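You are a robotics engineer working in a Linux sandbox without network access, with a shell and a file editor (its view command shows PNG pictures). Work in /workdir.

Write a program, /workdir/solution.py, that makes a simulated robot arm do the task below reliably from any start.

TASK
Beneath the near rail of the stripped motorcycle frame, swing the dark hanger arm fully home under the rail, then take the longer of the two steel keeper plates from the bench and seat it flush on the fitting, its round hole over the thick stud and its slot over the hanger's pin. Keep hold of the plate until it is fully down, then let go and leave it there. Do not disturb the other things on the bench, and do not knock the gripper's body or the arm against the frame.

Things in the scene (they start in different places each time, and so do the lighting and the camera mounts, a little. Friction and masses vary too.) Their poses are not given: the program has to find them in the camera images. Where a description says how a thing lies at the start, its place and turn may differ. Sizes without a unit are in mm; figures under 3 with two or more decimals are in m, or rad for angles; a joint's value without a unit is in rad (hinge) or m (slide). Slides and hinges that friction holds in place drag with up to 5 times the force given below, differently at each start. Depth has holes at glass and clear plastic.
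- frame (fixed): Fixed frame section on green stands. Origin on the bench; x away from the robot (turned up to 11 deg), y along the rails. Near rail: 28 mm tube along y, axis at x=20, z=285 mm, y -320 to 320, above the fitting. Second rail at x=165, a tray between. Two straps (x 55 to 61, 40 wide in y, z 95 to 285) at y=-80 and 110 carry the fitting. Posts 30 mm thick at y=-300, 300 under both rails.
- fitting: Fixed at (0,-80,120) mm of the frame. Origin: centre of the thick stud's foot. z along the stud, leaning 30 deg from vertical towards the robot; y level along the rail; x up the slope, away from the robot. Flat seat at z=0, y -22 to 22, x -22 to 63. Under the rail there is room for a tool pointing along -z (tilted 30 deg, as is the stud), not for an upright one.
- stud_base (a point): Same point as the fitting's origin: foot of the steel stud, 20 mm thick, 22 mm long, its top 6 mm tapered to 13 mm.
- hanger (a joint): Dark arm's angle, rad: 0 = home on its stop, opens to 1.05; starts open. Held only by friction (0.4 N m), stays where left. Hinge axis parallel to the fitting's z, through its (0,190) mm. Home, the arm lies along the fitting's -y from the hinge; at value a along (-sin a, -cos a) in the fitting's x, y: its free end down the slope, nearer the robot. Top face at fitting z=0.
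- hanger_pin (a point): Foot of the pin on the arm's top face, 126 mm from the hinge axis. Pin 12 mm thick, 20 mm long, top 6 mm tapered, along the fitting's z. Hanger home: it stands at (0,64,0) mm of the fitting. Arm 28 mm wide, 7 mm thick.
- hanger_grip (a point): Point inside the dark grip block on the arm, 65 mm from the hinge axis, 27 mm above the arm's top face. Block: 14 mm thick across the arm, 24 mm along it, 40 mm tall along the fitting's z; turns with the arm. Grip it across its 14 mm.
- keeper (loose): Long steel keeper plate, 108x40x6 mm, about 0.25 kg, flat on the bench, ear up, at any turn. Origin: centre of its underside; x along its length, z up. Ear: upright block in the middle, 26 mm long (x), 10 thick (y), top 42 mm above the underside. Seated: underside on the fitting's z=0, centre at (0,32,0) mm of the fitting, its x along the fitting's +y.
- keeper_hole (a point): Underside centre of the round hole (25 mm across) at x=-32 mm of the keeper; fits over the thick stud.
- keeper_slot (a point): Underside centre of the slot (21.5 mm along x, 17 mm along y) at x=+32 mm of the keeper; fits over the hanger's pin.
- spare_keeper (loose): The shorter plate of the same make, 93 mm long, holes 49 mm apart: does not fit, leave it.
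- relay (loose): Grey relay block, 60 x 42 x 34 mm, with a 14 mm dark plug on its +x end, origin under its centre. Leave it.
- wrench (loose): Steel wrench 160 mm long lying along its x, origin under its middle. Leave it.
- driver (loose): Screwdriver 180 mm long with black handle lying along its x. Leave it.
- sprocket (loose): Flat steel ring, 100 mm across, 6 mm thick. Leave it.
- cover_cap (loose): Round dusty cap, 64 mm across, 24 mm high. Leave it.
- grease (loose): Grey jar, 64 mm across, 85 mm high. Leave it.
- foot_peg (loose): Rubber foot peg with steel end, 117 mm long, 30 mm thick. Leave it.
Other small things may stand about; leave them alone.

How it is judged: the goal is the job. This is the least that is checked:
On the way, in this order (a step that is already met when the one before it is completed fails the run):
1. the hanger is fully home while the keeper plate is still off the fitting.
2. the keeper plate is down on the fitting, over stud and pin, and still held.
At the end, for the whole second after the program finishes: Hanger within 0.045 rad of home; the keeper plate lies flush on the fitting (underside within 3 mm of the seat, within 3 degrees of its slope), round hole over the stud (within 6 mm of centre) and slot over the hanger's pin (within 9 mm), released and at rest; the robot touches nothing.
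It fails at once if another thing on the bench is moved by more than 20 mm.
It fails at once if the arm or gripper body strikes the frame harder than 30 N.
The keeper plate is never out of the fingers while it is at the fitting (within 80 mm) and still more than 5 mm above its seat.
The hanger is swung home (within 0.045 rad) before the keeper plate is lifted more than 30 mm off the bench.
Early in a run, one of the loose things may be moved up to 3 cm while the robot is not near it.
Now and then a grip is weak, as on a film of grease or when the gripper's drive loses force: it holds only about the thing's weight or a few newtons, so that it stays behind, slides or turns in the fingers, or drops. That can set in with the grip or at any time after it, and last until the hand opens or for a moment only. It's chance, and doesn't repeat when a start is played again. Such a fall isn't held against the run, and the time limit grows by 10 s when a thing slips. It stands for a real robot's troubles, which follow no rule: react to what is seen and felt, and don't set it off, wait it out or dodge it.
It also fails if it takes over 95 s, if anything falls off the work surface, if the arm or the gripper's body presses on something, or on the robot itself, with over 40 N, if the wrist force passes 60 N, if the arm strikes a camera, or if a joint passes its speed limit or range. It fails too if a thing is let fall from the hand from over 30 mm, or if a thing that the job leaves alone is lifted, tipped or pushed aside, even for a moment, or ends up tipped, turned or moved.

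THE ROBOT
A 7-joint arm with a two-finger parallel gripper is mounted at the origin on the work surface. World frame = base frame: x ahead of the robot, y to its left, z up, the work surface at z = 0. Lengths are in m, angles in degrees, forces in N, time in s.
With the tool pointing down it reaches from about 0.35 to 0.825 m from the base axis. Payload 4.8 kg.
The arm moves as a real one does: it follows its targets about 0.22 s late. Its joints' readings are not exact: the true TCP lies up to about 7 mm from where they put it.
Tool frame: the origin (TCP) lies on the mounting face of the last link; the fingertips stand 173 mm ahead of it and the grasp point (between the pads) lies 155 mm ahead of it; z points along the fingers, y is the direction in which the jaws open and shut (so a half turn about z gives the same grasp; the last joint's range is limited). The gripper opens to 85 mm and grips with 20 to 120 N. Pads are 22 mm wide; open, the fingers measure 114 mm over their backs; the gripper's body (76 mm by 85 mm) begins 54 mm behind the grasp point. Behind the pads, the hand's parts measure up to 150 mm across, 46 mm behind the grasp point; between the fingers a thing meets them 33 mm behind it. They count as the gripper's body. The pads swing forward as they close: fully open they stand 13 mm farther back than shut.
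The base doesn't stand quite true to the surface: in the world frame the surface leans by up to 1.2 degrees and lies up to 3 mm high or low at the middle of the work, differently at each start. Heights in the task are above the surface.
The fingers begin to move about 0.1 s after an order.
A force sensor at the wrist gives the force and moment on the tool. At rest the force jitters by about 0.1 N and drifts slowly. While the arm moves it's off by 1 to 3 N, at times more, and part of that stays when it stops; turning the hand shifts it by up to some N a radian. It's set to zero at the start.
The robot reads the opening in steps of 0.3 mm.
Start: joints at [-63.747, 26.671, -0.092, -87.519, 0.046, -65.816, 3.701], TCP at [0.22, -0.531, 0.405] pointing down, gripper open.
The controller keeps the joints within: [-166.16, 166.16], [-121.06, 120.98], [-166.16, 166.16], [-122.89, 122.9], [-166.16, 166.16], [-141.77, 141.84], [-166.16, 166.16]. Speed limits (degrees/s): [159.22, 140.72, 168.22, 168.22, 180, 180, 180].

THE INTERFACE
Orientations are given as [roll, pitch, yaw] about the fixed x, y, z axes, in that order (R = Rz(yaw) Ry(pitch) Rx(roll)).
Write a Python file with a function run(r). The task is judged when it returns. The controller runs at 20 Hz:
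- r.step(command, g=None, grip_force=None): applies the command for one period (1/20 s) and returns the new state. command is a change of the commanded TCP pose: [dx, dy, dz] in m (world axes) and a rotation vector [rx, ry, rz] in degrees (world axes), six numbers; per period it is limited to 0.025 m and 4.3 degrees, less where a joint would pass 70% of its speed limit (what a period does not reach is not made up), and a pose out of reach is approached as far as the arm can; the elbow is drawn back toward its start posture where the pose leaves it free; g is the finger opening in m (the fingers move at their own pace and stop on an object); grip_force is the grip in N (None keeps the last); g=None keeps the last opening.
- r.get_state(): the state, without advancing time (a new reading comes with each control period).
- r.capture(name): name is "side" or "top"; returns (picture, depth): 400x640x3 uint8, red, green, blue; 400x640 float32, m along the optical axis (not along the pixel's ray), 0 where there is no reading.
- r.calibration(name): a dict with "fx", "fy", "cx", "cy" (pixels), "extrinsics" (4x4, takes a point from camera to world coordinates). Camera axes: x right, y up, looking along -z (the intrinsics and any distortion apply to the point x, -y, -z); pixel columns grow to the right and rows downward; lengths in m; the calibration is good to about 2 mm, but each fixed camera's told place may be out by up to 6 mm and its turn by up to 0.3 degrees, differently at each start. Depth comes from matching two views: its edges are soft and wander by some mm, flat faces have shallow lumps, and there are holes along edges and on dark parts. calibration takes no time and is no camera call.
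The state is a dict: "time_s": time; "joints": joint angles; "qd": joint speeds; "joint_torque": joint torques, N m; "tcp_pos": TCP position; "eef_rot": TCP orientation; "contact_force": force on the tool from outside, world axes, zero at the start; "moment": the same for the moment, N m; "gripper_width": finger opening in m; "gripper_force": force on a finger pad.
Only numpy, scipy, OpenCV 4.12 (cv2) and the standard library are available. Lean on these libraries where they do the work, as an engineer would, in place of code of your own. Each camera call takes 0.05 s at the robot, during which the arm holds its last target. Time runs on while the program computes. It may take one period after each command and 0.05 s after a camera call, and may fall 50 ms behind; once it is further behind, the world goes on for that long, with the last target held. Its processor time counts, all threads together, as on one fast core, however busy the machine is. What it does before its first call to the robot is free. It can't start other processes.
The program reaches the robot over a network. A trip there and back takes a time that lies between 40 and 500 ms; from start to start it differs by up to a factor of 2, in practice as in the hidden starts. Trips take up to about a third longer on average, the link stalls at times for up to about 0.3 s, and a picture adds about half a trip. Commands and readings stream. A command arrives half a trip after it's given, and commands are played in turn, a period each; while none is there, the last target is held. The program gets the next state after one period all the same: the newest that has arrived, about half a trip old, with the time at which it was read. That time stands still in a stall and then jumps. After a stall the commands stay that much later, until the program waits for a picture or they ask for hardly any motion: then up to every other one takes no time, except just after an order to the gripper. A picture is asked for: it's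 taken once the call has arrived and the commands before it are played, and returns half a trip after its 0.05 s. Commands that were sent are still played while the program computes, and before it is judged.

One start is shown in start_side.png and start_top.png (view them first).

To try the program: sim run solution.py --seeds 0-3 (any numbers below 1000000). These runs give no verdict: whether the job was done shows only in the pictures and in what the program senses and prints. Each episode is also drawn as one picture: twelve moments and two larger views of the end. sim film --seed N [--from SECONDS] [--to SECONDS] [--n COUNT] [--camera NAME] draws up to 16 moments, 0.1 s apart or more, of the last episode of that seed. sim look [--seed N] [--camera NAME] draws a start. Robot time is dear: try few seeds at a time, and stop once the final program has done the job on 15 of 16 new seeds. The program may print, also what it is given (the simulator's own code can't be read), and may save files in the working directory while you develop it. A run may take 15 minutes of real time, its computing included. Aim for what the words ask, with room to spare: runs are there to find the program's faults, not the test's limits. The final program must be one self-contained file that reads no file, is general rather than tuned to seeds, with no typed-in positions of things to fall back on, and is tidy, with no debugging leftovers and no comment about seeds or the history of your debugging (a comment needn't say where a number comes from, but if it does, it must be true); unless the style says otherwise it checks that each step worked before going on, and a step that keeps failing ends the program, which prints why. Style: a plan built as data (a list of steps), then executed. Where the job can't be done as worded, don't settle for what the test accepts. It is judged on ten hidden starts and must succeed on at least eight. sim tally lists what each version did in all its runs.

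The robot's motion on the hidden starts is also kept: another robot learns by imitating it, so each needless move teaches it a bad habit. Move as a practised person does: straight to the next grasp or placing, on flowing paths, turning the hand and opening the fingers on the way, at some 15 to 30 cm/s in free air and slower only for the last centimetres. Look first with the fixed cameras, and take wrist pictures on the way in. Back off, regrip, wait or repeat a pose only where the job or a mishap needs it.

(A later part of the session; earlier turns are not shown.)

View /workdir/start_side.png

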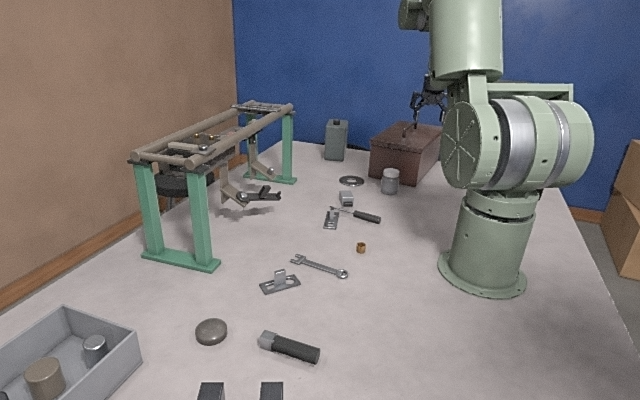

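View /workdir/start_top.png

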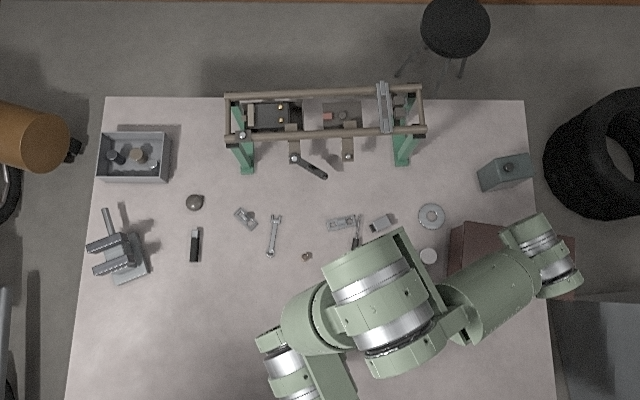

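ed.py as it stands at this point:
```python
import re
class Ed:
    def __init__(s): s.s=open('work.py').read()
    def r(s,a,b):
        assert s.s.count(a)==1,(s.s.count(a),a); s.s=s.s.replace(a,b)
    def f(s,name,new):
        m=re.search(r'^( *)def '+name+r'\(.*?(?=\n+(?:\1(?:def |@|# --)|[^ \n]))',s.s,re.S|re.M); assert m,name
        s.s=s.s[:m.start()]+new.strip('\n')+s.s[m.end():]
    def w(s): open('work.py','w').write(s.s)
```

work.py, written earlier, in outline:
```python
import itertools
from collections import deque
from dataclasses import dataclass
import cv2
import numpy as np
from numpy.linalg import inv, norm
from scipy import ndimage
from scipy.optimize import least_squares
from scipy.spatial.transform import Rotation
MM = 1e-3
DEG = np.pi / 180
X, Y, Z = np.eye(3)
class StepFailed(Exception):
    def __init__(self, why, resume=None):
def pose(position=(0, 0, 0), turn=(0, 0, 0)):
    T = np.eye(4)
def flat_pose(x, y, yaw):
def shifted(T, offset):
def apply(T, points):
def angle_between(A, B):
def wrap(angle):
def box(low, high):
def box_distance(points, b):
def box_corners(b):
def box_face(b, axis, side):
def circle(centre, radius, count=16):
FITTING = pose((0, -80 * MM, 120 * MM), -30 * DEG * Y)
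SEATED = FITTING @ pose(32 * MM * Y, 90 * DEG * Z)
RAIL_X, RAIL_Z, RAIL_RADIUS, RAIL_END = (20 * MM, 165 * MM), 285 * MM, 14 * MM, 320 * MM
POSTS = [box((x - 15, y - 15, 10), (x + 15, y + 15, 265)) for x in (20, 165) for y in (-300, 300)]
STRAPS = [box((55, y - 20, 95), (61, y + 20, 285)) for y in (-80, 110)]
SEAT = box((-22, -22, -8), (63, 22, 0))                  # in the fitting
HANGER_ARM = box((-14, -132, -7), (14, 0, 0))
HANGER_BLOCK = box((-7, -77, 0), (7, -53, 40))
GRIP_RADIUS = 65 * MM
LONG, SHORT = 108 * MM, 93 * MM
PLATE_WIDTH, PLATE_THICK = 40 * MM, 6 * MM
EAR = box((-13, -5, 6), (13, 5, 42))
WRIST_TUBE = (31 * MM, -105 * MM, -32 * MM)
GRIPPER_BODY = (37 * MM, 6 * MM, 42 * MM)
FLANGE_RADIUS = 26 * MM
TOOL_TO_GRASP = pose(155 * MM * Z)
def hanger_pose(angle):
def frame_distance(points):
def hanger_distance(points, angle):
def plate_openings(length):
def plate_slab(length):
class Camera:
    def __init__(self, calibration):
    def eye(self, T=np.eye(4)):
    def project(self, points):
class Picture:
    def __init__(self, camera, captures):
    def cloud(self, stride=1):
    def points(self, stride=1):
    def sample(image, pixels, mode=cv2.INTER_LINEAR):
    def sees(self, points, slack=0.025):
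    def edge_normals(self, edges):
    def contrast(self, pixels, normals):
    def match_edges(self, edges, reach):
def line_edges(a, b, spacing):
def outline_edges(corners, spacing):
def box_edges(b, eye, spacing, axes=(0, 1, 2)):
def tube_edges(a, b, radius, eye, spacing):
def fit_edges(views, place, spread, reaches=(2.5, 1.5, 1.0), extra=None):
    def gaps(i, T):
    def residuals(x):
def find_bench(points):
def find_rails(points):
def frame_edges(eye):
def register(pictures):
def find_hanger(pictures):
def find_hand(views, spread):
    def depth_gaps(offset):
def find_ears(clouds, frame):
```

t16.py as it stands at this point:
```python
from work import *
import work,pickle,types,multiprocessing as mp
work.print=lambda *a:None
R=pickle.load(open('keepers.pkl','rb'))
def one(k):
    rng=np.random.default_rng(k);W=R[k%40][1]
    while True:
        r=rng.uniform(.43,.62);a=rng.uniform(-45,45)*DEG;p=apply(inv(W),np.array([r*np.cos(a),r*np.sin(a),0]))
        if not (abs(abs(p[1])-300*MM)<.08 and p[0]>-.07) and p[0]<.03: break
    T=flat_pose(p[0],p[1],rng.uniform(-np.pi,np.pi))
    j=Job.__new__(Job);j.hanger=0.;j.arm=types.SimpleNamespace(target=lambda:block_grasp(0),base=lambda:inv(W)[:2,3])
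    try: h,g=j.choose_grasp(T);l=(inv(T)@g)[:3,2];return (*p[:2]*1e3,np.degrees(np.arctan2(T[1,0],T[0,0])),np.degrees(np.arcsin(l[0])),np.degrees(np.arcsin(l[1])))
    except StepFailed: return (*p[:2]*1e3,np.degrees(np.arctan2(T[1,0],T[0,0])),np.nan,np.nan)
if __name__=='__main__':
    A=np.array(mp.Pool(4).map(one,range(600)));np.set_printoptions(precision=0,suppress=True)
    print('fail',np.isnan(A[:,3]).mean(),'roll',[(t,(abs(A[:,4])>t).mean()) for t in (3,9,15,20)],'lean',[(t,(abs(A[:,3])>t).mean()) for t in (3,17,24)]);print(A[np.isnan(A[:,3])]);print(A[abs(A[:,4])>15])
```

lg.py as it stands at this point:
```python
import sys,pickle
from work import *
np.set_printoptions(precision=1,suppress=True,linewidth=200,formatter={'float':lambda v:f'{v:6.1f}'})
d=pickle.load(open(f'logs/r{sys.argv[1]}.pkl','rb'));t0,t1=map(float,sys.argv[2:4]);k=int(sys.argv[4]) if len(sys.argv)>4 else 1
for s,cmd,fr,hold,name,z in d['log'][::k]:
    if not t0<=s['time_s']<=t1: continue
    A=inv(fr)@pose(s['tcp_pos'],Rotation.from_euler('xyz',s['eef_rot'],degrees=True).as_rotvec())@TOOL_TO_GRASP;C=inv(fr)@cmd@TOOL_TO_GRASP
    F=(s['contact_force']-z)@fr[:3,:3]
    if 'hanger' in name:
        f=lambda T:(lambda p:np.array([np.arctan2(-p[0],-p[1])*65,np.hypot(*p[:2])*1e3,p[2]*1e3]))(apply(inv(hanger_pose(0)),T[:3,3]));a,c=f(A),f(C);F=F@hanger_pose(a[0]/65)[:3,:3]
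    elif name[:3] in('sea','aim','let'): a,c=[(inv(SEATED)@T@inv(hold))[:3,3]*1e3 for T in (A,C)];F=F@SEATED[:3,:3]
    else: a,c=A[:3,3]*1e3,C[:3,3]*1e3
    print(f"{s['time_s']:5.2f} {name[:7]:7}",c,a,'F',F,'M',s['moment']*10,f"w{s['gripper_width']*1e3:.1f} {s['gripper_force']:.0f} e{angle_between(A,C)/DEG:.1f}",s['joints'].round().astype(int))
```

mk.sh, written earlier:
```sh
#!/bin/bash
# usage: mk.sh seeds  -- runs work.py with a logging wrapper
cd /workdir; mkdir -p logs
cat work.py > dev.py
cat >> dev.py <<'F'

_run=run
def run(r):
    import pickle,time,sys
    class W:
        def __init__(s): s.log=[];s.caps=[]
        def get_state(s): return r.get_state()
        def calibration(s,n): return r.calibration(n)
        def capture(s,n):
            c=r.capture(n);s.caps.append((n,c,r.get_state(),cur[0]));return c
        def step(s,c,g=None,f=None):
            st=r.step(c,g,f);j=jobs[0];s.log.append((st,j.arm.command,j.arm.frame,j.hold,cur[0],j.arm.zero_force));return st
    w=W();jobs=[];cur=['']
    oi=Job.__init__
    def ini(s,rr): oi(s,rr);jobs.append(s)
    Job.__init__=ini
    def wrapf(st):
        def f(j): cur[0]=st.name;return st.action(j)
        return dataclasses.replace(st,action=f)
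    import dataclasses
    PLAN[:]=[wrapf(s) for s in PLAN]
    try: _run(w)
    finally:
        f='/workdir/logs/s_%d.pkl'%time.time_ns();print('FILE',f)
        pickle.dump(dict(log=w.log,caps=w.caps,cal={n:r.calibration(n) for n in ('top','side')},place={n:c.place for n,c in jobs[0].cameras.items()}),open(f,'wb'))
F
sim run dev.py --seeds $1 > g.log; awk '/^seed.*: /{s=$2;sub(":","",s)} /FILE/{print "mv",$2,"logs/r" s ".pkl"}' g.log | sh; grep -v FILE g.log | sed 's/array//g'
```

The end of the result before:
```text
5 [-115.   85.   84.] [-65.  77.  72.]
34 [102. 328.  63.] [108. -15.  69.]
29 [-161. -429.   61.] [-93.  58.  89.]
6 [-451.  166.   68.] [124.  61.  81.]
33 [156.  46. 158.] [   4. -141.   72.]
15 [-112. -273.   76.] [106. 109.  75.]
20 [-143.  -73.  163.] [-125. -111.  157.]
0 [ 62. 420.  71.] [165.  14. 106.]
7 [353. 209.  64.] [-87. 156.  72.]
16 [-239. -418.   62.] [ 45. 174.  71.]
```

```bash
cd /workdir && cat > a5.py <<'F'
from ed import *
e=Ed()
e.r('''def find_held_plate(''','''def clutter(pictures, points):
    """For an image of points on the bench: near 0 where it is seen to be bare, 1 at edges and where it is hidden."""
    total, views = 0.3, 0.3
    for picture in pictures:
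        pixels = picture.camera.project(points)[0]
        edge = np.hypot(*(picture.contrast(pixels, normal) for normal in np.eye(2)))
        seen = picture.sees(points.reshape(-1, 3)).reshape(edge.shape)
        total, views = total + seen * np.minimum(edge / 0.07, 1) ** 2, views + seen
    return total / views


def find_held_plate(''')
e.r('''def ear_grasp(half_turns, lean=0.0):
    """The hand on the ear, in the plate's coordinates; it may lean in the plane of the pads."""
    return pose(EAR_GRIP * Z, lean * Y) @ pose(turn=half_turns * np.pi * Z) @ DOWN
''','''def ear_grasp(quarter_turns, lean=0.0, roll=0.0):
    """The hand on the ear, in the plate's coordinates: across it for even turns, by its ends for odd ones.

    The hand may lean in the plane of the pads, and roll out of it.
    """
    return pose(EAR_GRIP * Z, quarter_turns * np.pi / 2 * Z) @ pose(turn=roll * X) @ pose(turn=lean * Y) @ DOWN


def ear_span(hold):
    """The size of the ear between the pads."""
    return np.ptp(EAR[:, abs(hold[:2, 1]).argmax()])


def within_reach(hand, base):
    """Whether the wrist keeps clear of the shoulder, and the last joint within its range."""
    outward = hand[:2, 3] - base
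    twist = to_coordinates(hand)[5] - np.arctan2(outward[1], outward[0]) - 8 * DEG
    return norm(backed_off(hand, WRIST_TO_GRASP)[:3, 3] - [*base, SHOULDER_HEIGHT]) > 0.3 and abs(twist) < 150 * DEG
''')
e.r("TOOL_TO_GRASP = pose(155 * MM * Z)\n","TOOL_TO_GRASP = pose(155 * MM * Z)\nWRIST_TO_GRASP, SHOULDER_HEIGHT = 347 * MM, 347 * MM\n")
e.r("""EAR_CLOSE_TO, EAR_EASE_TO = 9.55 * MM, 9.8 * MM  # openings that leave about 10 N on the ear, from open and from shut
""","""SOFT_CLOSE, SOFT_EASE = 0.45 * MM, 0.2 * MM      # squeezes that leave about 10 N on the ear, from open and from shut
""")
e.r("[:-5], EAR_EASE_TO,","[:-5], ear_span(self.hold) - SOFT_EASE,")
e.f('choose_grasp','''
    def choose_grasp(self, plate, quarter_turns=(0, 2), most_lean=35):
        """Of the grasps that clear the frame, the one with the least turning and leaning: (hold, hand pose), or None."""
        start_yaw = to_coordinates(self.arm.target())[5]
        options = []
        for turns in quarter_turns:
            yaw, seat_yaw = (to_coordinates(T @ ear_grasp(turns))[5] for T in (plate, SEATED))
            turning = abs(yaw - start_yaw) + abs(seat_yaw - yaw) * (turns % 2 == 0)
            # Rolling tips the plate as it is lifted, so it costs more than leaning.
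            options += [(turning + 20 * np.hypot(lean, 1.4 * roll) * DEG, turns, lean * DEG, roll * DEG)
                        for lean in range(-most_lean, most_lean + 1, 7) for roll in range(-12, 13, 6)]
        for margin in (0.014, 0.007):
            for _, turns, lean, roll in sorted(options):
                goal = plate @ ear_grasp(turns, lean, roll)
                if (goal[0, 2] > -0.05 and within_reach(goal, self.arm.base())
                        and clearance([goal, backed_off(goal, 0.03)], HAND_SPHERES, self.hanger) > margin):
                    print("grasp", turns, lean / DEG, roll / DEG, margin)  #DBG
                    return ear_grasp(turns, lean), goal
        return None

    def choose_spot(self, plate):
        """A bare place on the bench, out from under the frame, to which the held plate can be moved."""
        cell = 5 * MM
        x, y = np.mgrid[-64:0, -50:51] * cell
        points = np.dstack([x, y + plate[1, 3], 0 * x + 3 * MM])
        busy = clutter(self.first_pictures + self.pictures, points)
        offsets = np.moveaxis(np.mgrid[-18:19, -18:19, 0:1][..., 0], 0, 2) * cell
        yaw, options = np.arctan2(plate[1, 0], plate[0, 0]), []
        for turn in np.arange(-90, 91, 30) * DEG:
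            gap = box_distance(apply(flat_pose(0, 0, -yaw - turn), offsets), plate_slab(LONG))
            footprint = np.interp(gap, (0.008, 0.035), (1, 0))
            cost = cv2.filter2D(busy, -1, footprint / footprint.sum()) + 0.03 * abs(turn)
            cost += 0.3 * norm(points - plate[:3, 3], axis=2) + (x > -0.115)
            options += [(cost[i, j], *points[i, j, :2], yaw + turn) for i, j in np.ndindex(x.shape) if i % 2 == j % 2 == 0]
        for _, *place in sorted(options)[:1500]:
            hand = flat_pose(*place) @ self.hold
            if (norm(place[:2] - self.arm.base()) > 0.39 and within_reach(backed_off(hand, 0.06), self.arm.base())
                    and clearance([hand], HAND_SPHERES, self.hanger) > 0.02):
                print("spot", round(_, 2), np.round(np.array(place) * [1e3, 1e3, 1 / DEG]))  #DBG
                return np.array(place)
        raise StepFailed("there is no bare place for the plate")

    def draw_plate_out(self):
        """A plate that lies too far under the hanger for a grasp that can seat it is first moved into the open."""
        arm, keeper = self.arm, self.keeper()
        if self.choose_grasp(keeper.pose()):
            return
        grasp = self.choose_grasp(keeper.pose(), range(4), most_lean=49)
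        if grasp is None:
            raise StepFailed("the plate lies too far under the frame to be gripped")
        self.hold, goal = grasp
        span, spot = ear_span(self.hold), self.choose_spot(keeper.pose())
        self.reach(goal, span + EAR_ROOM)
        self.grip_softly(keeper.pose())
        down = flat_pose(*spot) @ self.hold
        self.carry([(shifted(down, 0.055 * Z), 0.2), (shifted(down, 0.008 * Z), NEAR_SPEED)])
        arm.tare()
        for depth in np.arange(-0.008, 0.008, 0.012 * PERIOD):
            if arm.force()[2] > 6:
                break
            arm.step(shifted(down, -depth * Z), span - SOFT_EASE)
        arm.step(arm.actual(), span + EAR_ROOM)
        keeper.place, keeper.heading, keeper.weight = spot, abs(keeper.heading), 0.01
        self.look_for_plate(span + EAR_ROOM)
''')
e.f('reach_plate','''
    def reach_plate(self):
        grasp = self.choose_grasp(self.keeper().pose())
        if grasp is None:
            raise StepFailed("the plate is still under the frame")
        self.hold, goal = grasp
        self.reach(goal, EAR_OPENING)
''')
e.r('''        arm.close(EAR_CLOSE_TO, EAR_FORCE)
        if arm.state["gripper_force"] < 2 or arm.width() > 16 * MM:
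            raise StepFailed("the fingers did not close on the plate's ear")
        self.hold[[0, 2], 3] = (inv(plate) @ arm.actual())[[0, 2], 3]
''','''        arm.close(ear_span(self.hold) - SOFT_CLOSE, EAR_FORCE)
        if arm.state["gripper_force"] < 2 or arm.width() > ear_span(self.hold) + 6 * MM:
            raise StepFailed("the fingers did not close on the plate's ear")
        jaws, centre = self.hold[:3, 1], (inv(plate) @ arm.actual())[:3, 3]
        self.hold[:3, 3] = centre - jaws * (jaws @ centre)
''')
e.f('carry_plate','''
    def carry(self, arrive):
        """Lift the plate clear of its neighbours and bring it over the `arrive` legs."""
        arm = self.arm
        start = arm.target()
        plate = np.c_[apply(inv(self.hold), PLATE_SPHERES[:, :3]), PLATE_SPHERES[:, 3]]
        leave = [(shifted(backed_off(start, 0.01), 0.005 * Z), NEAR_SPEED), (shifted(backed_off(start, 0.06), 0.005 * Z), 0.18)]
        path = travel(start, leave, arrive, np.vstack([HAND_SPHERES, plate]), self.hanger, arm.base())
        self.lift(path, touching=arm.lag)

    def carry_plate(self):
        self.carry([(self.hand_over_seat(HOVER + 0.02, 0.02 * Y), FREE_SPEED), (self.hand_over_seat(HOVER), NEAR_SPEED)])
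''')
e.r('''    def look_for_plate(self):
        """After a mishap: lift the hand out of the cameras' way and look again."""
        arm = self.arm
        arm.release(EAR_OPENING)
''','''    def look_for_plate(self):
        """Let go of the plate, lift the hand out of the cameras' way and look again."""
        arm = self.arm
        arm.release(EAR_OPENING if self.hold is None else ear_span(self.hold) + EAR_ROOM)
''')
e.r("self.look_for_plate(span + EAR_ROOM)","self.look_for_plate()")
e.r("BLOCK_OPENING, EAR_OPENING = 44 * MM, 34 * MM\n","EAR_ROOM = 24 * MM                               # between the ear and the open pads, on both sides together\nBLOCK_OPENING, EAR_OPENING = 44 * MM, 10 * MM + EAR_ROOM\n")
e.r("        self.pictures = []\n","        self.pictures, self.first_pictures = [], []\n")
e.r("        self.arm.frame = register(self.pictures)\n","        self.first_pictures = self.pictures\n        self.arm.frame = register(self.pictures)\n")
e.r('''    Step("reach the plate",''','''    Step("draw the plate out, if need be", Job.draw_plate_out, retry_from="look for the plate"),
    Step("reach the plate",''')
e.w()
F
python3 a5.py; cat > t16.py <<'F'
from work import *
import work,pickle,types,multiprocessing as mp,time
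work.print=lambda *a:None
R=pickle.load(open('keepers.pkl','rb'))
def one(k):
    rng=np.random.default_rng(k);W=R[k%40][1]
    while True:
        r=rng.uniform(.43,.62);a=rng.uniform(-45,45)*DEG;p=apply(inv(W),np.array([r*np.cos(a),r*np.sin(a),0]))
        if not (abs(abs(p[1])-300*MM)<.08 and p[0]>-.07) and p[0]<.03: break
    T=flat_pose(p[0],p[1],rng.uniform(-np.pi,np.pi))
    j=Job.__new__(Job);j.hanger=0.;j.arm=types.SimpleNamespace(target=lambda:block_grasp(0),base=lambda:inv(W)[:2,3])
    t=time.process_time();g=j.choose_grasp(T);kind=0
    if g is None: g=j.choose_grasp(T,range(4),49);kind=1 if g else 2
    return (*p[:2]*1e3,np.degrees(np.arctan2(T[1,0],T[0,0])),kind,np.degrees(np.arccos(-g[1][2,2])) if g else np.nan,ear_span(g[0])*1e3 if g else np.nan,(time.process_time()-t)*1e3)
if __name__=='__main__':
    A=np.array(mp.Pool(4).map(one,range(600)));np.set_printoptions(precision=0,suppress=True)
    print([(A[:,3]==k).mean() for k in range(3)]);print(A[A[:,3]==2]);print(A[A[:,3]==1])
F
OMP_NUM_THREADS=1 python3 t16.py
```

```text
[np.float64(0.9216666666666666), np.float64(0.055), np.float64(0.023333333333333334)]
[[  11. -108.    7.    2.   nan   nan  229.]
 [  24.  -34. -156.    2.   nan   nan  220.]
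 [  13.   -7.   64.    2.   nan   nan  344.]
 [   5.  -51.  -40.    2.   nan   nan  299.]
 [  15.  -42.  151.    2.   nan   nan  227.]
 [  -2.  113.   36.    2.   nan   nan  276.]
 [  21.   94. -178.    2.   nan   nan  244.]
 [ -12.   54.  -36.    2.   nan   nan  400.]
 [  20.  -68.  -65.    2.   nan   nan  239.]
 [  10.  -61. -112.    2.   nan   nan  256.]
 [  27.   35. -106.    2.   nan   nan  411.]
 [  23.  -96. -153.    2.   nan   nan  242.]
 [  21.  109.   14.    2.   nan   nan  202.]
 [  23.   -6.   64.    2.   nan   nan  293.]]
[[ -14.  -44.  -47.    1.   49.   26.  228.]
 [ -35.    0.   73.    1.   24.   26.  117.]
 [ -47.  -19.   95.    1.   21.   26.  111.]
 [  -8.  123.  -13.    1.   49.   10.  159.]
 [ -25.  113.  -92.    1.   42.   26.  133.]
 [ -47.  138. -118.    1.   21.   26.   95.]
 [ -23.   82.  -76.    1.   37.   26.  111.]
 [ -21.  119. -102.    1.   42.   26.  128.]
 [ -15.   37.   77.    1.   42.   26.  144.]
 [  22.  125.   16.    1.   50.   26.  230.]
 [ -58.   98.   75.    1.   14.   26.  105.]
 [ -57.  112. -106.    1.   15.   26.   84.]
 [ -15.  114. -105.    1.   43.   26.  152.]
 [ -32.   22. -105.    1.   29.   26.  121.]
 [ -10.  -70.  -79.    1.   49.   26.  139.]
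 [   9. -152.  110.    1.   35.   26.  184.]
 [  -5.  -17.  100.    1.   49.   26.  178.]
 [ -16.   27.  149.    1.   49.   10.  285.]
 [  -8.   12.   83.    1.   42.   26.  172.]
 [ -36.  161.   50.    1.   21.   26.  103.]
 [ -71.   53.  -81.    1.    7.   26.   87.]
 [ -10.  -73. -170.    1.   43.   10.  136.]
 [ -56.   -0.  -89.    1.   14.   26.   92.]
 [ -20.   50.   99.    1.   35.   26.  135.]
 [  -3.  -81.  108.    1.   50.   26.  163.]
 [   9.  -43. -111.    1.   49.   26.  258.]
 [ -50.    9. -107.    1.   14.   26.  112.]
 [ -54.   -2.  106.    1.   14.   26.   97.]
 [ -36. -109.  -72.    1.   28.   26.  168.]
 [ -54.  -12.  -82.    1.   14.   26.  129.]
 [ -44.  -34.  -96.    1.   21.   26.  147.]
 [ -33. -120.  -61.    1.   22.   26.  156.]
 [ -17.  -22.   86.    1.   35.   26.  147.]]
```

```bash
cd /workdir && ./mk.sh 42,6 | grep -v 'drawn\|printed'; ls -t pics | head -2
```

```text
seed 42: stopped at 11.70 s: the force at the wrist passed 60 N (11.7 s, 0.74 s of it while the program computed)
  peaks (forces smoothed over 0.04 s; joint_speed as a share of its limit): {'wrist_N': 96.33, 'joint_speed': 0.69}
    [0.00] survey the bench
    frame [0.577 0.078 0.006] hanger 0.544
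    plates [(([-165. , -299.2,    4.6]), -179, 26), (([-24.9,   3.7,  71.8]), 91, 22)]
    [0.99] reach the hanger
    [4.78] grip the hanger
    hand [5.3 4.3 2.1] [0.58 0.87] 125
    [5.72] swing the hanger home
    swing 0.014 -0.122 18.4 13.9 8 True
    [8.97] check the hanger
    hand [ 0.5 -1.3 -0.4] [0.65 0.85] 120
    hanger 0.016
    plates [(([-16. , -17.2,  72.2]), 219, 40), (([-165. , -299.2,    4.6]), -179, 26)]
    [9.60] draw the plate out, if need be
    grasp 1 42.0 -6.0 0.014
    spot 0.17 [-140.  -77.   42.]
seed 6: ran (21.51 s, 1.07 s of it while the program computed)
  peaks (forces smoothed over 0.04 s; joint_speed as a share of its limit): {'wrist_N': 32.39, 'joint_speed': 0.5}
    [0.00] survey the bench
    frame [0.596 0.058 0.003] hanger 0.941
    plates [(([-140.3, -164.7,   58.8]), 151, 35), (([-186.5,  225.3,   27.2]), -561, -2)]
    [1.27] reach the hanger
    [5.12] grip the hanger
    hand [-1.8  5.4  3.8] [0.81 0.82] 133
    [6.07] swing the hanger home
    swing 0.018 -0.033 17.8 12.8 8 True
    [9.18] check the hanger
    hand [ 0.6  0.3 -0.2] [0.97 0.79] 118
    hanger -0.003
    plates [(([-116.7, -166.6,   58.7]), 288, 80), (([-186.5,  225.3,   27.2]), -561, -2)]
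    [9.74] draw the plate out, if need be
    grasp 0 0.0 0.0 0.014
    [9.74] reach the plate
    grasp 0 0.0 0.0 0.014
    [12.39] grip the plate
    [12.93] carry the plate
    [15.09] aim the plate
    hand [ 0.4 -0.4  0.3] [0.92 0.77] 123
    held [ 0.5 -1.4  1.4] [-0.  -0.1  0.7] 0.73
    [15.68] seat the plate
    seat 1.7 [-0.1  0.3  0. ] [ 1.9  1.2 32.3]
    [18.29] let go
    [19.58] check the result
    end [0.2 2.2 0.6] [-0.   0.2  0.9] 0.7 0.002
    The hanger is home and the plate is seated.
2 run
film_64_42.png
film_64_6.png
```

```bash
cd /workdir && ls -t logs | head -3; cat g.log | grep FILE; python3 lg.py 42 9.5 12; sim film --seed 42 --from 10.2 --to 11.7 --n 9 --camera side
```

```text
r6.pkl
r42.pkl
r41.pkl
    FILE /workdir/logs/s_1799223001641649159.pkl
    FILE /workdir/logs/s_1799223021974234535.pkl
 9.80 draw th [ -12.1   40.9  148.1] [ -12.1   40.7  148.6] F [  -0.4   -0.0    0.0] M [   1.1    3.6   -0.6] w34.0 0 e0.1 [  58   40  -38 -116   -8   -8  -55]
 9.85 draw th [ -12.2   40.9  148.2] [ -12.1   40.7  148.6] F [  -0.4   -0.1    0.0] M [   1.1    3.6   -0.6] w34.0 0 e0.1 [  58   40  -38 -116   -8   -8  -55]
 9.89 draw th [ -12.5   41.0  148.8] [ -12.1   40.7  148.6] F [  -0.4   -0.0   -0.0] M [   1.1    3.6   -0.5] w34.0 0 e0.1 [  58   40  -38 -116   -8   -8  -55]
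 9.95 draw th [ -13.4   41.4  150.3] [ -12.1   40.7  148.6] F [  -0.2   -0.0    0.0] M [   1.0    3.6   -0.6] w36.4 0 e0.1 [  58   40  -38 -116   -7   -8  -55]
10.00 draw th [ -15.0   42.1  153.0] [ -12.3   40.9  148.5] F [  -0.2    0.2   -0.1] M [   1.1    3.6   -0.6] w43.5 0 e0.1 [  58   40  -38 -116   -7   -8  -55]
10.05 draw th [ -17.4   43.1  157.0] [ -12.7   41.0  148.6] F [  -0.2    0.4   -0.3] M [   1.1    3.6   -0.5] w49.6 0 e0.1 [  58   40  -38 -116   -7   -8  -55]
10.10 draw th [ -20.6   44.3  162.2] [ -13.4   40.9  148.9] F [  -0.1    0.5   -0.2] M [   1.1    3.4   -0.4] w50.0 0 e0.1 [  58   40  -38 -116   -7   -8  -56]
10.15 draw th [ -24.3   45.8  168.2] [ -14.6   40.7  149.7] F [  -0.3    0.0   -0.4] M [   1.0    3.5   -0.4] w50.0 0 e0.3 [  59   40  -38 -116   -7   -9  -56]
10.19 draw th [ -28.5   47.1  173.9] [ -15.8   40.8  151.2] F [  -0.2    0.0   -0.4] M [   1.0    3.7   -0.5] w50.0 0 e0.4 [  59   40  -38 -116   -7   -9  -56]
10.25 draw th [ -33.3   47.9  178.3] [ -17.9   41.7  154.8] F [  -0.4    0.3   -0.3] M [   1.0    3.7   -0.6] w50.0 0 e0.9 [  59   40  -39 -116   -7  -10  -56]
10.30 draw th [ -38.8   47.9  180.7] [ -19.6   43.3  159.7] F [  -0.6    0.0   -0.2] M [   0.9    3.8   -0.5] w50.0 0 e1.9 [  60   39  -39 -116   -7  -10  -56]
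10.34 draw th [ -45.2   46.9  180.7] [ -20.8   45.5  164.9] F [  -0.9   -0.8   -0.5] M [   0.9    3.9   -0.8] w50.0 0 e3.7 [  61   39  -40 -116   -7  -11  -56]
10.40 draw th [ -52.2   45.1  178.4] [ -22.3   49.3  173.0] F [  -0.1    0.6    0.1] M [   1.1    3.2   -0.3] w50.0 0 e5.8 [  62   38  -40 -116   -7  -11  -56]
10.44 draw th [ -59.5   42.6  174.3] [ -24.4   51.7  178.0] F [   0.7    1.2    0.7] M [   1.4    2.7   -0.1] w50.0 0 e8.4 [  63   38  -41 -116   -7  -11  -57]
10.50 draw th [ -66.4   39.7  169.3] [ -30.5   52.5  182.0] F [   0.3    0.6    0.8] M [   1.0    3.3   -0.5] w50.0 0 e10.7 [  64   37  -42 -117   -7  -11  -57]
10.54 draw th [ -72.4   36.7  163.8] [ -35.6   52.3  183.2] F [   0.2    0.4    0.3] M [   1.0    3.5   -0.5] w50.0 0 e12.9 [  65   37  -42 -117   -7  -11  -58]
10.60 draw th [ -77.4   33.7  158.3] [ -42.5   51.6  183.0] F [   0.6    0.4    1.2] M [   1.2    3.1   -0.3] w50.0 0 e13.5 [  66   36  -43 -119   -7   -9  -61]
10.64 draw th [ -81.3   30.6  152.7] [ -48.4   50.2  181.3] F [   0.1   -0.0    0.3] M [   0.9    3.6   -0.4] w50.0 0 e14.9 [  67   37  -44 -120   -6   -8  -63]
10.70 draw th [ -84.2   27.6  147.2] [ -56.5   47.7  177.6] F [  -0.9   -0.2   -0.3] M [   0.7    4.1   -0.6] w50.0 0 e16.0 [  68   37  -44 -121   -3   -7  -68]
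10.74 draw th [ -86.4   24.5  141.7] [ -61.1   46.2  174.7] F [  -0.9   -0.0    0.5] M [   0.6    4.1   -0.6] w50.0 0 e17.9 [  69   37  -45 -121    0   -6  -72]
10.80 draw th [ -87.9   21.4  136.1] [ -65.6   44.3  170.8] F [   0.0   -0.8    0.3] M [   0.8    4.0   -0.7] w50.0 0 e19.0 [  69   38  -45 -122    4   -5  -78]
10.85 draw th [ -88.9   18.4  130.6] [ -68.2   42.9  167.4] F [  -0.4   -0.7    0.9] M [   0.8    3.8   -0.5] w50.0 0 e20.4 [  69   38  -46 -122    8   -5  -84]
10.90 draw th [ -89.2   15.3  125.1] [ -70.2   41.7  163.9] F [  -0.1   -0.7    0.2] M [   0.3    3.9   -0.8] w50.0 0 e21.8 [  69   39  -46 -122   12   -4  -90]
10.95 draw th [ -88.8   12.3  119.6] [ -71.8   40.7  160.8] F [  -0.1    0.4    0.2] M [   1.0    4.2   -0.3] w50.0 0 e23.2 [  69   39  -46 -122   16   -3  -96]
11.00 draw th [ -87.4    9.2  114.0] [ -72.7   38.6  158.4] F [   0.0   -0.2    0.7] M [   0.8    3.9   -0.6] w50.0 0 e24.6 [  69   39  -46 -122   20   -3 -102]
11.05 draw th [ -84.9    6.2  108.5] [ -73.3   36.4  155.7] F [   0.2   -0.3    1.0] M [   0.5    3.9   -0.5] w50.0 0 e26.1 [  68   40  -45 -122   24   -2 -108]
11.09 draw th [ -81.3    3.1  103.0] [ -73.5   34.9  153.2] F [  -0.1   -0.5    1.1] M [   0.7    3.8   -0.5] w50.0 0 e27.9 [  68   40  -45 -122   28   -1 -113]
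11.15 draw th [ -76.8    0.2   97.4] [ -73.5   32.8  148.7] F [   0.2   -1.4    0.4] M [   0.6    4.0   -0.6] w50.0 0 e28.8 [  67   39  -44 -122   32    0 -120]
11.19 draw th [ -71.6   -2.6   91.8] [ -73.0   31.2  145.3] F [   0.1   -0.6   -0.1] M [   0.6    4.1   -0.3] w50.0 0 e30.1 [  66   39  -43 -122   35    0 -126]
11.24 draw th [ -66.2   -5.1   86.2] [ -72.1   29.4  141.2] F [  -0.6   -0.0    0.7] M [   0.7    4.1   -0.3] w50.0 0 e30.6 [  64   39  -42 -122   38    1 -132]
11.29 draw th [ -60.7   -7.2   80.5] [ -70.6   27.6  137.2] F [   0.4   -0.2    0.9] M [   0.7    4.1   -0.5] w50.0 0 e30.5 [  62   39  -41 -122   42    2 -138]
11.35 draw th [ -55.3   -8.9   74.7] [ -68.3   25.7  133.0] F [   0.4    0.3    0.1] M [   0.5    4.3   -0.4] w50.0 0 e29.7 [  60   38  -39 -122   46    4 -145]
11.40 draw th [ -50.0  -10.3   68.9] [ -65.2   24.2  129.7] F [   0.3   -0.9    0.1] M [   0.5    4.4   -0.5] w50.0 0 e28.8 [  58   37  -37 -122   48    5 -151]
11.45 draw th [ -44.9  -11.5   63.3] [ -61.1   23.0  126.7] F [  -0.2   -1.2   -0.3] M [   0.3    4.3   -0.5] w50.0 0 e27.7 [  55   36  -34 -122   50    6 -155]
11.50 draw th [ -40.2  -12.4   58.0] [ -56.1   21.9  123.8] F [   0.9   -0.1   -0.0] M [   0.6    4.2   -0.3] w50.0 0 e26.5 [  53   36  -32 -122   51    7 -158]
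11.54 draw th [ -35.9  -13.3   53.2] [ -51.6   20.9  121.2] F [   0.9    0.2    0.6] M [   0.6    4.0   -0.4] w50.0 0 e25.7 [  51   35  -30 -122   51    9 -160]
11.60 draw th [ -32.0  -14.0   48.9] [ -46.0   18.9  116.6] F [   1.1    0.6    1.7] M [   0.5    3.7   -0.4] w50.0 0 e24.9 [  48   35  -28 -122   51   10 -162]
11.65 draw th [ -28.5  -14.7   45.0] [ -42.1   16.9  112.0] F [   0.9    0.6    0.9] M [   0.7    4.0   -0.4] w50.0 0 e24.7 [  46   35  -26 -122   51   11 -163]
picture: /workdir/pics/part_0_42.png
```

```bash
cd /workdir && cp logs/r42.pkl logs/r1042.pkl; cat > emu.py <<'F'
from work import *
import pickle,glob
LINKS=[((0,0,.347),Z),((0,.11,0),Y),((0,0,0),Z),((0,-.083,.463),-Y),((0,0,0),Z),((0,-.064,.401),-Y),((0,0,0),Z)]
LIM=np.radians([166.16,121,166.16,122.9,166.16,141.8,166.16]);VM=np.radians([159.22,140.72,168.22,168.22,180,180,180])
Q0=np.radians([-63.747,26.671,-0.092,-87.519,0.046,-65.816,3.701])
def fkj(q):
    T=np.eye(4);O=[];A=[]
    for (o,a),t in zip(LINKS,q): T=T@pose(o,a*t);O.append(T[:3,3]);A.append(T[:3,:3]@a)
    T=T@pose(.192*Z,np.pi*Z);A=np.array(A);return T,np.vstack([np.cross(A,T[:3,3]-np.array(O)).T,A.T])
def err(T,G): return np.r_[G[:3,3]-T[:3,3],cv2.Rodrigues(G[:3,:3]@T[:3,:3].T)[0].ravel()]
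def solve(q,G,k,lam,w,it,mask):
    q=q.copy();W=np.r_[1,1,1,w,w,w]
    for i in range(it):
        T,J=fkj(q);J=J*W[:,None];P=J.T@inv(J@J.T+lam**2*np.eye(6));dq=P@(err(T,G)*W)
        if i==0: dq+=(np.eye(7)-np.linalg.pinv(J)@J)@(k*mask*(Q0-q))
        q=np.clip(q+dq,-LIM,LIM)
    return q
def emu(L,k,lam,w,it,mask):
    q=Q0.copy();prev=fkj(q)[0];prev=L[0][1];out=[]
    for l in L:
        c=l[1];T=fkj(q)[0];G=np.eye(4);G[:3,:3]=c[:3,:3]@prev[:3,:3].T@T[:3,:3];G[:3,3]=T[:3,3]+c[:3,3]-prev[:3,3];prev=c
        d=solve(q,G,k,lam,w,it,mask)-q;q=q+d/max(1,(abs(d)/(VM*.7*.05)).max());out.append(q)
    return np.degrees(out)
if __name__=='__main__':
    import itertools,multiprocessing as mp
    D={s:pickle.load(open(f'logs/r{s}.pkl','rb'))['log'] for s in (1042,43,40,12,29,36)}
    def sc(a):
        o=[]
        for s,L in D.items():
            E=emu(L,*a[:4],np.array(a[4]));M=np.array([l[0]['joints'] for l in L]);o.append(min(np.sqrt(np.mean((E[:-g]-M[g:])**2)) for g in range(4,14)))
        return np.mean(o),np.round(o,1),a
    A=list(itertools.product((0,.01,.03,.1),(.02,),(.3,1),(6,25),((1,)*7,(0,0,1,0,0,0,0),(1,1,1,1,0,0,0))))
    for r in sorted(mp.Pool(4).map(sc,A),key=lambda r:r[0])[:14]: print(r)
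F
time OMP_NUM_THREADS=1 python3 emu.py
```

```text
(np.float64(23.47052553314933), array([24. , 18.2, 16.3, 19.5, 39.4, 23.5]), (0.01, 0.02, 0.3, 25, (0, 0, 1, 0, 0, 0, 0)))
(np.float64(23.503401555921688), array([24. , 18.1, 16.4, 19.5, 39.5, 23.5]), (0.01, 0.02, 1, 25, (0, 0, 1, 0, 0, 0, 0)))
(np.float64(23.83663735499157), array([23.5, 17.8, 20.6, 18.2, 40. , 22.8]), (0, 0.02, 0.3, 25, (1, 1, 1, 1, 1, 1, 1)))
(np.float64(23.83663735499157), array([23.5, 17.8, 20.6, 18.2, 40. , 22.8]), (0, 0.02, 0.3, 25, (0, 0, 1, 0, 0, 0, 0)))
(np.float64(23.83663735499157), array([23.5, 17.8, 20.6, 18.2, 40. , 22.8]), (0, 0.02, 0.3, 25, (1, 1, 1, 1, 0, 0, 0)))
(np.float64(23.862328303447995), array([23.6, 17.8, 20.7, 18.2, 40.1, 22.8]), (0, 0.02, 1, 25, (1, 1, 1, 1, 1, 1, 1)))
(np.float64(23.862328303447995), array([23.6, 17.8, 20.7, 18.2, 40.1, 22.8]), (0, 0.02, 1, 25, (0, 0, 1, 0, 0, 0, 0)))
(np.float64(23.862328303447995), array([23.6, 17.8, 20.7, 18.2, 40.1, 22.8]), (0, 0.02, 1, 25, (1, 1, 1, 1, 0, 0, 0)))
(np.float64(24.03190198542153), array([24.9, 18.9, 12.1, 23.5, 39.5, 25.3]), (0.03, 0.02, 0.3, 25, (0, 0, 1, 0, 0, 0, 0)))
(np.float64(24.06877047787724), array([24.9, 18.9, 12.2, 23.5, 39.6, 25.3]), (0.03, 0.02, 1, 25, (0, 0, 1, 0, 0, 0, 0)))
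(np.float64(26.144035309002916), array([26.3, 20.8,  9.5, 29.1, 42. , 29.1]), (0.1, 0.02, 0.3, 25, (0, 0, 1, 0, 0, 0, 0)))
(np.float64(26.180158027260074), array([26.4, 20.8,  9.6, 29.1, 42.1, 29.1]), (0.1, 0.02, 1, 25, (0, 0, 1, 0, 0, 0, 0)))
(np.float64(26.916531909616676), array([27.4, 22.2,  9.4, 29.5, 41.4, 31.6]), (0.1, 0.02, 0.3, 6, (0, 0, 1, 0, 0, 0, 0)))
(np.float64(26.959365457562285), array([27.5, 22.2,  9.4, 29.5, 41.5, 31.6]), (0.1, 0.02, 1, 6, (0, 0, 1, 0, 0, 0, 0)))

real	2m44.547s
user	9m8.459s
sys	0m0.335s
```

```bash
cd /workdir && cat > t21.py <<'F'
from emu import *
np.set_printoptions(precision=0,suppress=True,linewidth=200)
L=pickle.load(open('logs/r40.pkl','rb'))['log']
E=emu(L,.03,.02,1,6,np.array([0,0,1,0,0,0,0]));M=np.array([l[0]['joints'] for l in L])
for i in range(0,len(L)-7,8): print(L[i][4][:12],E[i],M[i+7])
F
OMP_NUM_THREADS=1 python3 t21.py
```

```text
reach the ha [-64.  27.  -0. -88.   0. -66.   4.] [-63.  26.  -0. -88.   0. -65.   3.]
reach the ha [-60.  22.   1. -95.   1. -61.   1.] [-56.  19.   1. -99.   1. -58.  -1.]
reach the ha [ -51.   15.    3. -107.    1.  -53.   -3.] [ -46.   13.    3. -110.    1.  -51.   -3.]
reach the ha [ -40.    9.    6. -117.   -1.  -46.   -2.] [ -33.    9.    5. -118.   -2.  -44.   -1.]
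reach the ha [ -28.    7.   11. -123.   -7.  -40.    4.] [ -15.    8.    4. -121.   -8.  -38.    5.]
reach the ha [ -14.    9.   14. -123.  -17.  -36.   13.] [  -0.   12.    3. -121.  -17.  -36.   13.]
reach the ha [  -3.   14.   16. -120.  -29.  -36.   22.] [  12.   18.    4. -116.  -27.  -36.   18.]
reach the ha [   6.   21.   18. -113.  -40.  -39.   24.] [  20.   26.    4. -109.  -33.  -38.   18.]
reach the ha [  11.   29.   17. -108.  -46.  -39.   25.] [  23.   33.    2. -105.  -36.  -35.   18.]
reach the ha [  12.   33.   13. -108.  -48.  -35.   27.] [  25.   36.   -2. -104.  -36.  -32.   18.]
grip the han [  13.   33.   12. -107.  -48.  -35.   26.] [  26.   37.   -4. -103.  -33.  -32.   15.]
grip the han [  13.   33.   11. -106.  -47.  -35.   25.] [  27.   38.   -5. -102.  -31.  -32.   13.]
swing the ha [  14.   34.   11. -107.  -48.  -35.   20.] [  28.   38.   -7. -102.  -34.  -31.    4.]
swing the ha [  13.   34.   10. -107.  -55.  -35.    6.] [  29.   39.   -9. -102.  -41.  -29.   -8.]
swing the ha [  13.   34.   10. -108.  -59.  -34.   -3.] [  30.   39.  -11. -102.  -42.  -28.  -15.]
swing the ha [  14.   34.    9. -107.  -60.  -34.   -6.] [  32.   40.  -13. -102.  -42.  -27.  -18.]
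swing the ha [  14.   34.    8. -107.  -60.  -33.   -8.] [  33.   41.  -14. -102.  -41.  -26.  -21.]
swing the ha [  15.   34.    8. -107.  -60.  -33.   -9.] [  34.   41.  -16. -101.  -39.  -26.  -23.]
swing the ha [  15.   34.    7. -107.  -60.  -33.  -10.] [  35.   42.  -17. -101.  -38.  -25.  -25.]
swing the ha [  16.   34.    6. -107.  -60.  -32.  -11.] [  36.   42.  -19. -100.  -35.  -25.  -26.]
reach the pl [  16.   34.    6. -107.  -59.  -32.  -11.] [  37.   41.  -19. -100.  -33.  -27.  -28.]
reach the pl [  16.   28.    8. -109.  -51.  -36.  -15.] [  33.   33.  -15. -104.  -24.  -31.  -33.]
reach the pl [   3.   24.   14. -114.  -29.  -35.  -27.] [  18.   28.   -8. -109.   -8.  -35.  -43.]
reach the pl [  -9.   24.   16. -117.  -11.  -39.  -38.] [   7.   30.   -4. -112.    2.  -38.  -49.]
reach the pl [  -9.   30.   13. -118.  -11.  -34.  -38.] [   5.   36.   -4. -113.    3.  -33.  -51.]
reach the pl [  -8.   32.   12. -118.  -11.  -31.  -38.] [   5.   36.   -4. -113.    4.  -32.  -51.]
grip the pla [  -7.   32.   11. -117.  -10.  -31.  -39.] [   5.   36.   -4. -113.    4.  -32.  -51.]
grip the pla [  -7.   32.   10. -117.   -9.  -32.  -40.] [   6.   36.   -5. -113.    4.  -32.  -51.]
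carry the pl [  -6.   31.   10. -117.   -8.  -33.  -41.] [   6.   33.   -5. -112.    4.  -36.  -51.]
carry the pl [  -6.   24.   10. -115.   -7.  -38.  -44.] [  10.   26.   -6. -112.   -0.  -33.  -55.]
carry the pl [   1.   21.    7. -117.  -19.  -23.  -49.] [  18.   25.  -12. -112.  -10.  -19.  -59.]
carry the pl [   7.   24.    1. -114.  -29.  -15.  -48.] [  19.   29.  -13. -110.  -11.  -15.  -62.]
carry the pl [   6.   25.    1. -113.  -29.  -16.  -48.] [  19.   29.  -14. -109.  -10.  -15.  -63.]
seat the pla [   6.   25.    1. -113.  -29.  -15.  -48.] [  19.   31.  -14. -108.   -8.  -14.  -65.]
seat the pla [   6.   27.    0. -113.  -29.  -14.  -48.] [  19.   32.  -14. -108.   -7.  -14.  -66.]
seat the pla [   6.   27.    0. -112.  -29.  -14.  -48.] [  19.   32.  -15. -107.   -6.  -13.  -67.]
seat the pla [   7.   28.   -0. -112.  -30.  -13.  -47.] [  19.   34.  -15. -107.   -4.  -13.  -68.]
seat the pla [   7.   30.   -1. -112.  -30.  -12.  -47.] [  19.   35.  -15. -106.   -3.  -12.  -69.]
seat the pla [   7.   30.   -1. -111.  -30.  -12.  -47.] [  19.   35.  -15. -106.   -3.  -12.  -70.]
let go [   7.   30.   -1. -111.  -30.  -12.  -47.] [  20.   35.  -16. -106.   -2.  -12.  -70.]
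let go [   7.   28.   -0. -112.  -30.  -13.  -47.] [  22.   31.  -18. -107.   -1.  -15.  -70.]
```

```bash
cd /workdir && cat > t22.py <<'F'
from emu import *
np.set_printoptions(precision=0,suppress=True,linewidth=200)
sig=lambda T:apply(T,np.array([[0,0,.165],[0,.06,.1],[0,-.06,.1]])).ravel()/np.sqrt(3)
for f in sorted(glob.glob('logs/r*.pkl')):
    L=pickle.load(open(f,'rb'))['log'];C=np.array([sig(l[1]) for l in L]);o={}
    for i in range(2,len(L)):
        s=L[i][0];a=sig(pose(s['tcp_pos'],Rotation.from_euler('xyz',s['eef_rot'],degrees=True).as_rotvec()))
        c=C[max(0,i-20):i+1];d=np.diff(c,axis=0);t=np.clip(np.sum((a-c[:-1])*d,1)/(np.sum(d*d,1)+1e-12),0,1);dev=norm(c[:-1]+t[:,None]*d-a,axis=1).min()
        sh=np.max(abs(np.array(s['qd']))/np.degrees(VM));o.setdefault(L[i][4],[]).append((dev*1e3,sh*100))
    print(f,[(k[:12],*np.max(v,0).round().astype(int).tolist()) for k,v in o.items() if k[:4] in('reac','carr','draw','swin')])
    if '1042' in f: print(np.array(o['draw the plate out, if need be']).T)
F
OMP_NUM_THREADS=1 python3 t22.py
```

```text
logs/r1023.pkl [('reach the ha', 8, 58), ('swing the ha', 5, 16), ('reach the pl', 8, 36), ('carry the pl', 12, 26)]
logs/r1042.pkl [('reach the ha', 8, 63), ('swing the ha', 6, 14), ('draw the pla', 44, 69)]
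[[ 1.  0.  0.  0.  0.  0.  1.  1.  2.  2.  1.  1.  5.  7.  6.  5.  5.  5.  4.  4.  4.  4.  5.  6.  6.  7.  8. 10. 12. 14. 17. 20. 24. 28. 33. 38. 43. 44.]
 [ 0.  0.  0.  1.  1.  1.  2.  4.  6.  8. 10. 12. 13. 13. 13. 17. 31. 39. 49. 55. 60. 63. 65. 67. 68. 68. 69. 69. 69. 69. 67. 65. 56. 43. 32. 30. 27. 24.]]
logs/r12.pkl [('reach the ha', 8, 57), ('swing the ha', 5, 16), ('reach the pl', 7, 48), ('carry the pl', 6, 64)]
logs/r14.pkl [('reach the ha', 10, 45), ('swing the ha', 8, 19), ('reach the pl', 6, 36), ('carry the pl', 4, 47)]
logs/r20.pkl [('reach the ha', 7, 58), ('swing the ha', 4, 16), ('reach the pl', 7, 44), ('carry the pl', 8, 35)]
logs/r23.pkl [('reach the ha', 8, 58), ('swing the ha', 5, 16), ('reach the pl', 8, 36), ('carry the pl', 12, 26)]
logs/r29.pkl [('reach the ha', 8, 63), ('swing the ha', 4, 14), ('reach the pl', 38, 67), ('carry the pl', 14, 69)]
logs/r30.pkl [('reach the ha', 7, 48), ('swing the ha', 2, 17), ('reach the pl', 7, 27), ('carry the pl', 6, 43)]
logs/r31.pkl [('reach the ha', 8, 35), ('swing the ha', 3, 17), ('reach the pl', 6, 24), ('carry the pl', 5, 26)]
logs/r32.pkl [('reach the ha', 8, 58), ('swing the ha', 5, 16), ('reach the pl', 9, 23), ('carry the pl', 7, 41)]
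logs/r33.pkl [('reach the ha', 7, 33), ('swing the ha', 2, 16), ('reach the pl', 8, 38), ('carry the pl', 8, 38)]
logs/r34.pkl [('reach the ha', 7, 58), ('swing the ha', 4, 16), ('reach the pl', 8, 32), ('carry the pl', 7, 67)]
logs/r35.pkl [('reach the ha', 10, 44), ('swing the ha', 3, 16), ('reach the pl', 5, 35), ('carry the pl', 7, 30)]
logs/r36.pkl [('reach the ha', 9, 56), ('swing the ha', 3, 23), ('reach the pl', 10, 60), ('carry the pl', 6, 37)]
logs/r37.pkl [('reach the ha', 8, 50), ('swing the ha', 4, 16), ('reach the pl', 8, 41), ('carry the pl', 6, 31)]
logs/r40.pkl [('reach the ha', 9, 29), ('swing the ha', 4, 18), ('reach the pl', 7, 25), ('carry the pl', 6, 23)]
logs/r41.pkl [('reach the ha', 8, 46), ('swing the ha', 4, 17), ('reach the pl', 6, 26), ('carry the pl', 6, 33)]
logs/r42.pkl [('reach the ha', 8, 63), ('swing the ha', 6, 14), ('draw the pla', 44, 69)]
logs/r43.pkl [('reach the ha', 8, 63), ('swing the ha', 4, 28), ('reach the pl', 10, 36), ('carry the pl', 4, 55)]
logs/r6.pkl [('reach the ha', 8, 50), ('swing the ha', 4, 16), ('reach the pl', 9, 46), ('carry the pl', 8, 34)]
```

```bash
cd /workdir && cat > t23.py <<'F'
from emu import *
np.set_printoptions(precision=0,suppress=True,linewidth=200)
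R=[]
for f in sorted(glob.glob('logs/r*.pkl')):
    L=pickle.load(open(f,'rb'))['log']
    for nm in ('grip the plate','seat the plate','swing the hanger home','draw'):
        l=[l for l in L if l[4].startswith(nm)]
        if not l: continue
        s,c,fr=l[-1][:3];T=pose(s['tcp_pos'],Rotation.from_euler('xyz',s['eef_rot'],degrees=True).as_rotvec())@TOOL_TO_GRASP
        tw=to_coordinates(T)[5]-np.arctan2(T[1,3],T[0,3])-8*DEG;w=backed_off(T,.347)[:3,3]
        tw2=to_coordinates(T)[5]-np.arctan2(w[1],w[0])
        R.append((round(norm(w-.347*Z),3),f[5:-4],nm[:5],round(tw/DEG),round(s['joints'][6]+tw/DEG),round(s['joints'][6]+tw2/DEG),s['joints']))
for r in sorted(R,key=lambda r:r[0]): print(*r)
F
OMP_NUM_THREADS=1 python3 t23.py
```

```text
0.337 r1042 draw 121 -42 -46 [  46.   35.  -26. -122.   51.   11. -163.]
0.337 r42 draw 121 -42 -46 [  46.   35.  -26. -122.   51.   11. -163.]
0.353 r43 swing 96 -22 -20 [  27.   28.  -27. -123.   27.   -1. -119.]
0.383 r12 seat  -117 -34 -36 [  63.   41.  -47. -113.   46.  -14.   83.]
0.383 r36 swing 90 8 8 [  30.   33.  -32. -122.    0.   -1.  -82.]
0.386 r29 grip  -2 -120 -110 [  30.   50.  -34. -113.  119.  -31. -118.]
0.4 r1023 seat  77 -7 -3 [  25.   28.  -21. -120.   10.   -5.  -84.]
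0.4 r23 seat  77 -7 -3 [  25.   28.  -21. -120.   10.   -5.  -84.]
0.404 r32 seat  86 -27 -18 [   8.   24.  -12. -119.   24.   -8. -113.]
0.406 r43 seat  105 -52 -35 [ -25.   19.    4. -120.   43.  -19. -157.]
0.409 r14 swing 103 -3 2 [  16.   30.  -19. -119.    5.    1. -105.]
0.411 r36 grip  98 -17 -25 [  47.   57.  -43. -110.   36.  -23. -116.]
0.416 r34 seat  88 -26 -15 [   1.   23.   -2. -119.   21.   -9. -114.]
0.418 r20 seat  87 -21 -12 [   5.   24.   -6. -119.   18.   -7. -108.]
0.42 r37 swing 91 13 14 [  34.   36.  -30. -117.   -5.   -1.  -78.]
0.422 r6 seat  78 -9 -2 [  18.   26.  -13. -118.    8.   -7.  -87.]
0.423 r1042 swing 78 23 18 [  58.   40.  -38. -116.  -10.   -7.  -55.]
0.423 r32 swing 77 22 18 [  47.   40.  -37. -116.  -10.   -5.  -55.]
0.423 r42 swing 78 23 18 [  58.   40.  -38. -116.  -10.   -7.  -55.]
0.424 r35 swing 97 0 5 [  19.   30.  -19. -118.    2.   -2.  -97.]
0.425 r37 seat  -89 -5 -12 [  41.   49.  -46. -110.   24.   -6.   84.]
0.426 r34 swing 79 20 17 [  49.   39.  -35. -116.   -9.   -5.  -59.]
0.434 r20 swing 79 23 18 [  51.   42.  -37. -115.  -10.   -6.  -56.]
0.437 r29 swing 74 25 19 [  51.   42.  -38. -114.  -12.   -9.  -49.]
0.438 r30 swing 82 22 21 [  41.   39.  -33. -115.  -13.   -3.  -60.]
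0.445 r30 seat  91 -24 -13 [  -8.   24.    2. -117.   18.   -9. -115.]
0.448 r41 swing 84 21 20 [  43.   39.  -32. -114.  -12.   -4.  -63.]
0.45 r43 grip  -3 -33 -26 [  10.   45.  -30. -107.   35.  -37.  -31.]
0.451 r1023 grip  45 -7 0 [  29.   36.   -5. -116.    5.  -29.  -52.]
0.451 r23 grip  45 -7 0 [  29.   36.   -5. -116.    5.  -29.  -52.]
0.455 r41 seat  92 -20 -9 [  -2.   25.    1. -115.   15.  -11. -112.]
0.458 r1023 swing 65 44 36 [  52.   40.  -33. -115.  -33.  -14.  -21.]
0.458 r23 swing 65 44 36 [  52.   40.  -33. -115.  -33.  -14.  -21.]
0.458 r31 grip  -20 -25 -16 [   3.   41.  -18. -109.   24.  -33.   -5.]
0.465 r6 swing 69 36 30 [  50.   40.  -31. -113.  -26.  -13.  -34.]
0.471 r29 seat  -107 31 13 [  58.   63.  -51. -107.   -5.  -21.  138.]
0.471 r31 seat  -91 -29 -20 [   2.   30.  -10. -108.   26.  -12.   63.]
0.471 r31 swing 83 25 25 [  35.   40.  -29. -111.  -18.   -5.  -57.]
0.471 r40 grip  45 -6 1 [   5.   36.   -4. -113.    4.  -32.  -51.]
0.476 r41 grip  -25 -23 -16 [ -12.   43.  -22. -105.   24.  -35.    1.]
0.477 r33 seat  -93 -26 -18 [   3.   31.  -13. -107.   24.  -14.   67.]
0.48 r36 seat  -77 -66 -38 [ -33.   31.   -6. -105.   54.  -48.   11.]
0.481 r12 swing 53 37 26 [  68.   43.  -34. -110.  -25.  -24.  -16.]
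0.482 r35 seat  104 -41 -24 [ -23.   26.    6. -110.   32.  -21. -145.]
0.484 r37 grip  77 -12 -5 [  -9.   39.  -11. -108.   11.  -33.  -89.]
0.485 r35 grip  117 -9 0 [  -7.   37.   -4. -111.    5.  -33. -126.]
0.486 r33 swing 79 32 30 [  31.   40.  -27. -110.  -25.   -9.  -48.]
0.491 r6 grip  61 -9 -1 [  -4.   38.   -6. -109.    7.  -34.  -70.]
0.493 r14 seat  108 -48 -28 [ -33.   26.    9. -108.   38.  -29. -156.]
0.499 r33 grip  107 -5 2 [ -34.   38.   -4. -109.    3.  -34. -112.]
0.506 r40 seat  73 3 8 [  19.   35.  -15. -106.   -3.  -12.  -69.]
0.515 r20 grip  84 -12 -4 [ -35.   40.   -9. -104.    9.  -35.  -96.]
0.525 r30 grip  -18 -19 -12 [ -0.  45. -17. -99.  19. -38.  -1.]
0.563 r34 grip  -28 -18 -10 [ 38.  48. -16. -93.  18. -42.  10.]
0.566 r40 swing 65 39 34 [  35.   42.  -18. -100.  -36.  -25.  -26.]
0.57 r32 grip  80 -5 3 [ 48.  43.  -2. -98.   2. -39. -85.]
0.577 r14 grip  -7 -19 -11 [-10.  49. -18. -90.  19. -43. -12.]
0.597 r12 grip  -24 -19 -11 [-16.  50. -18. -86.  19. -46.   6.]
```

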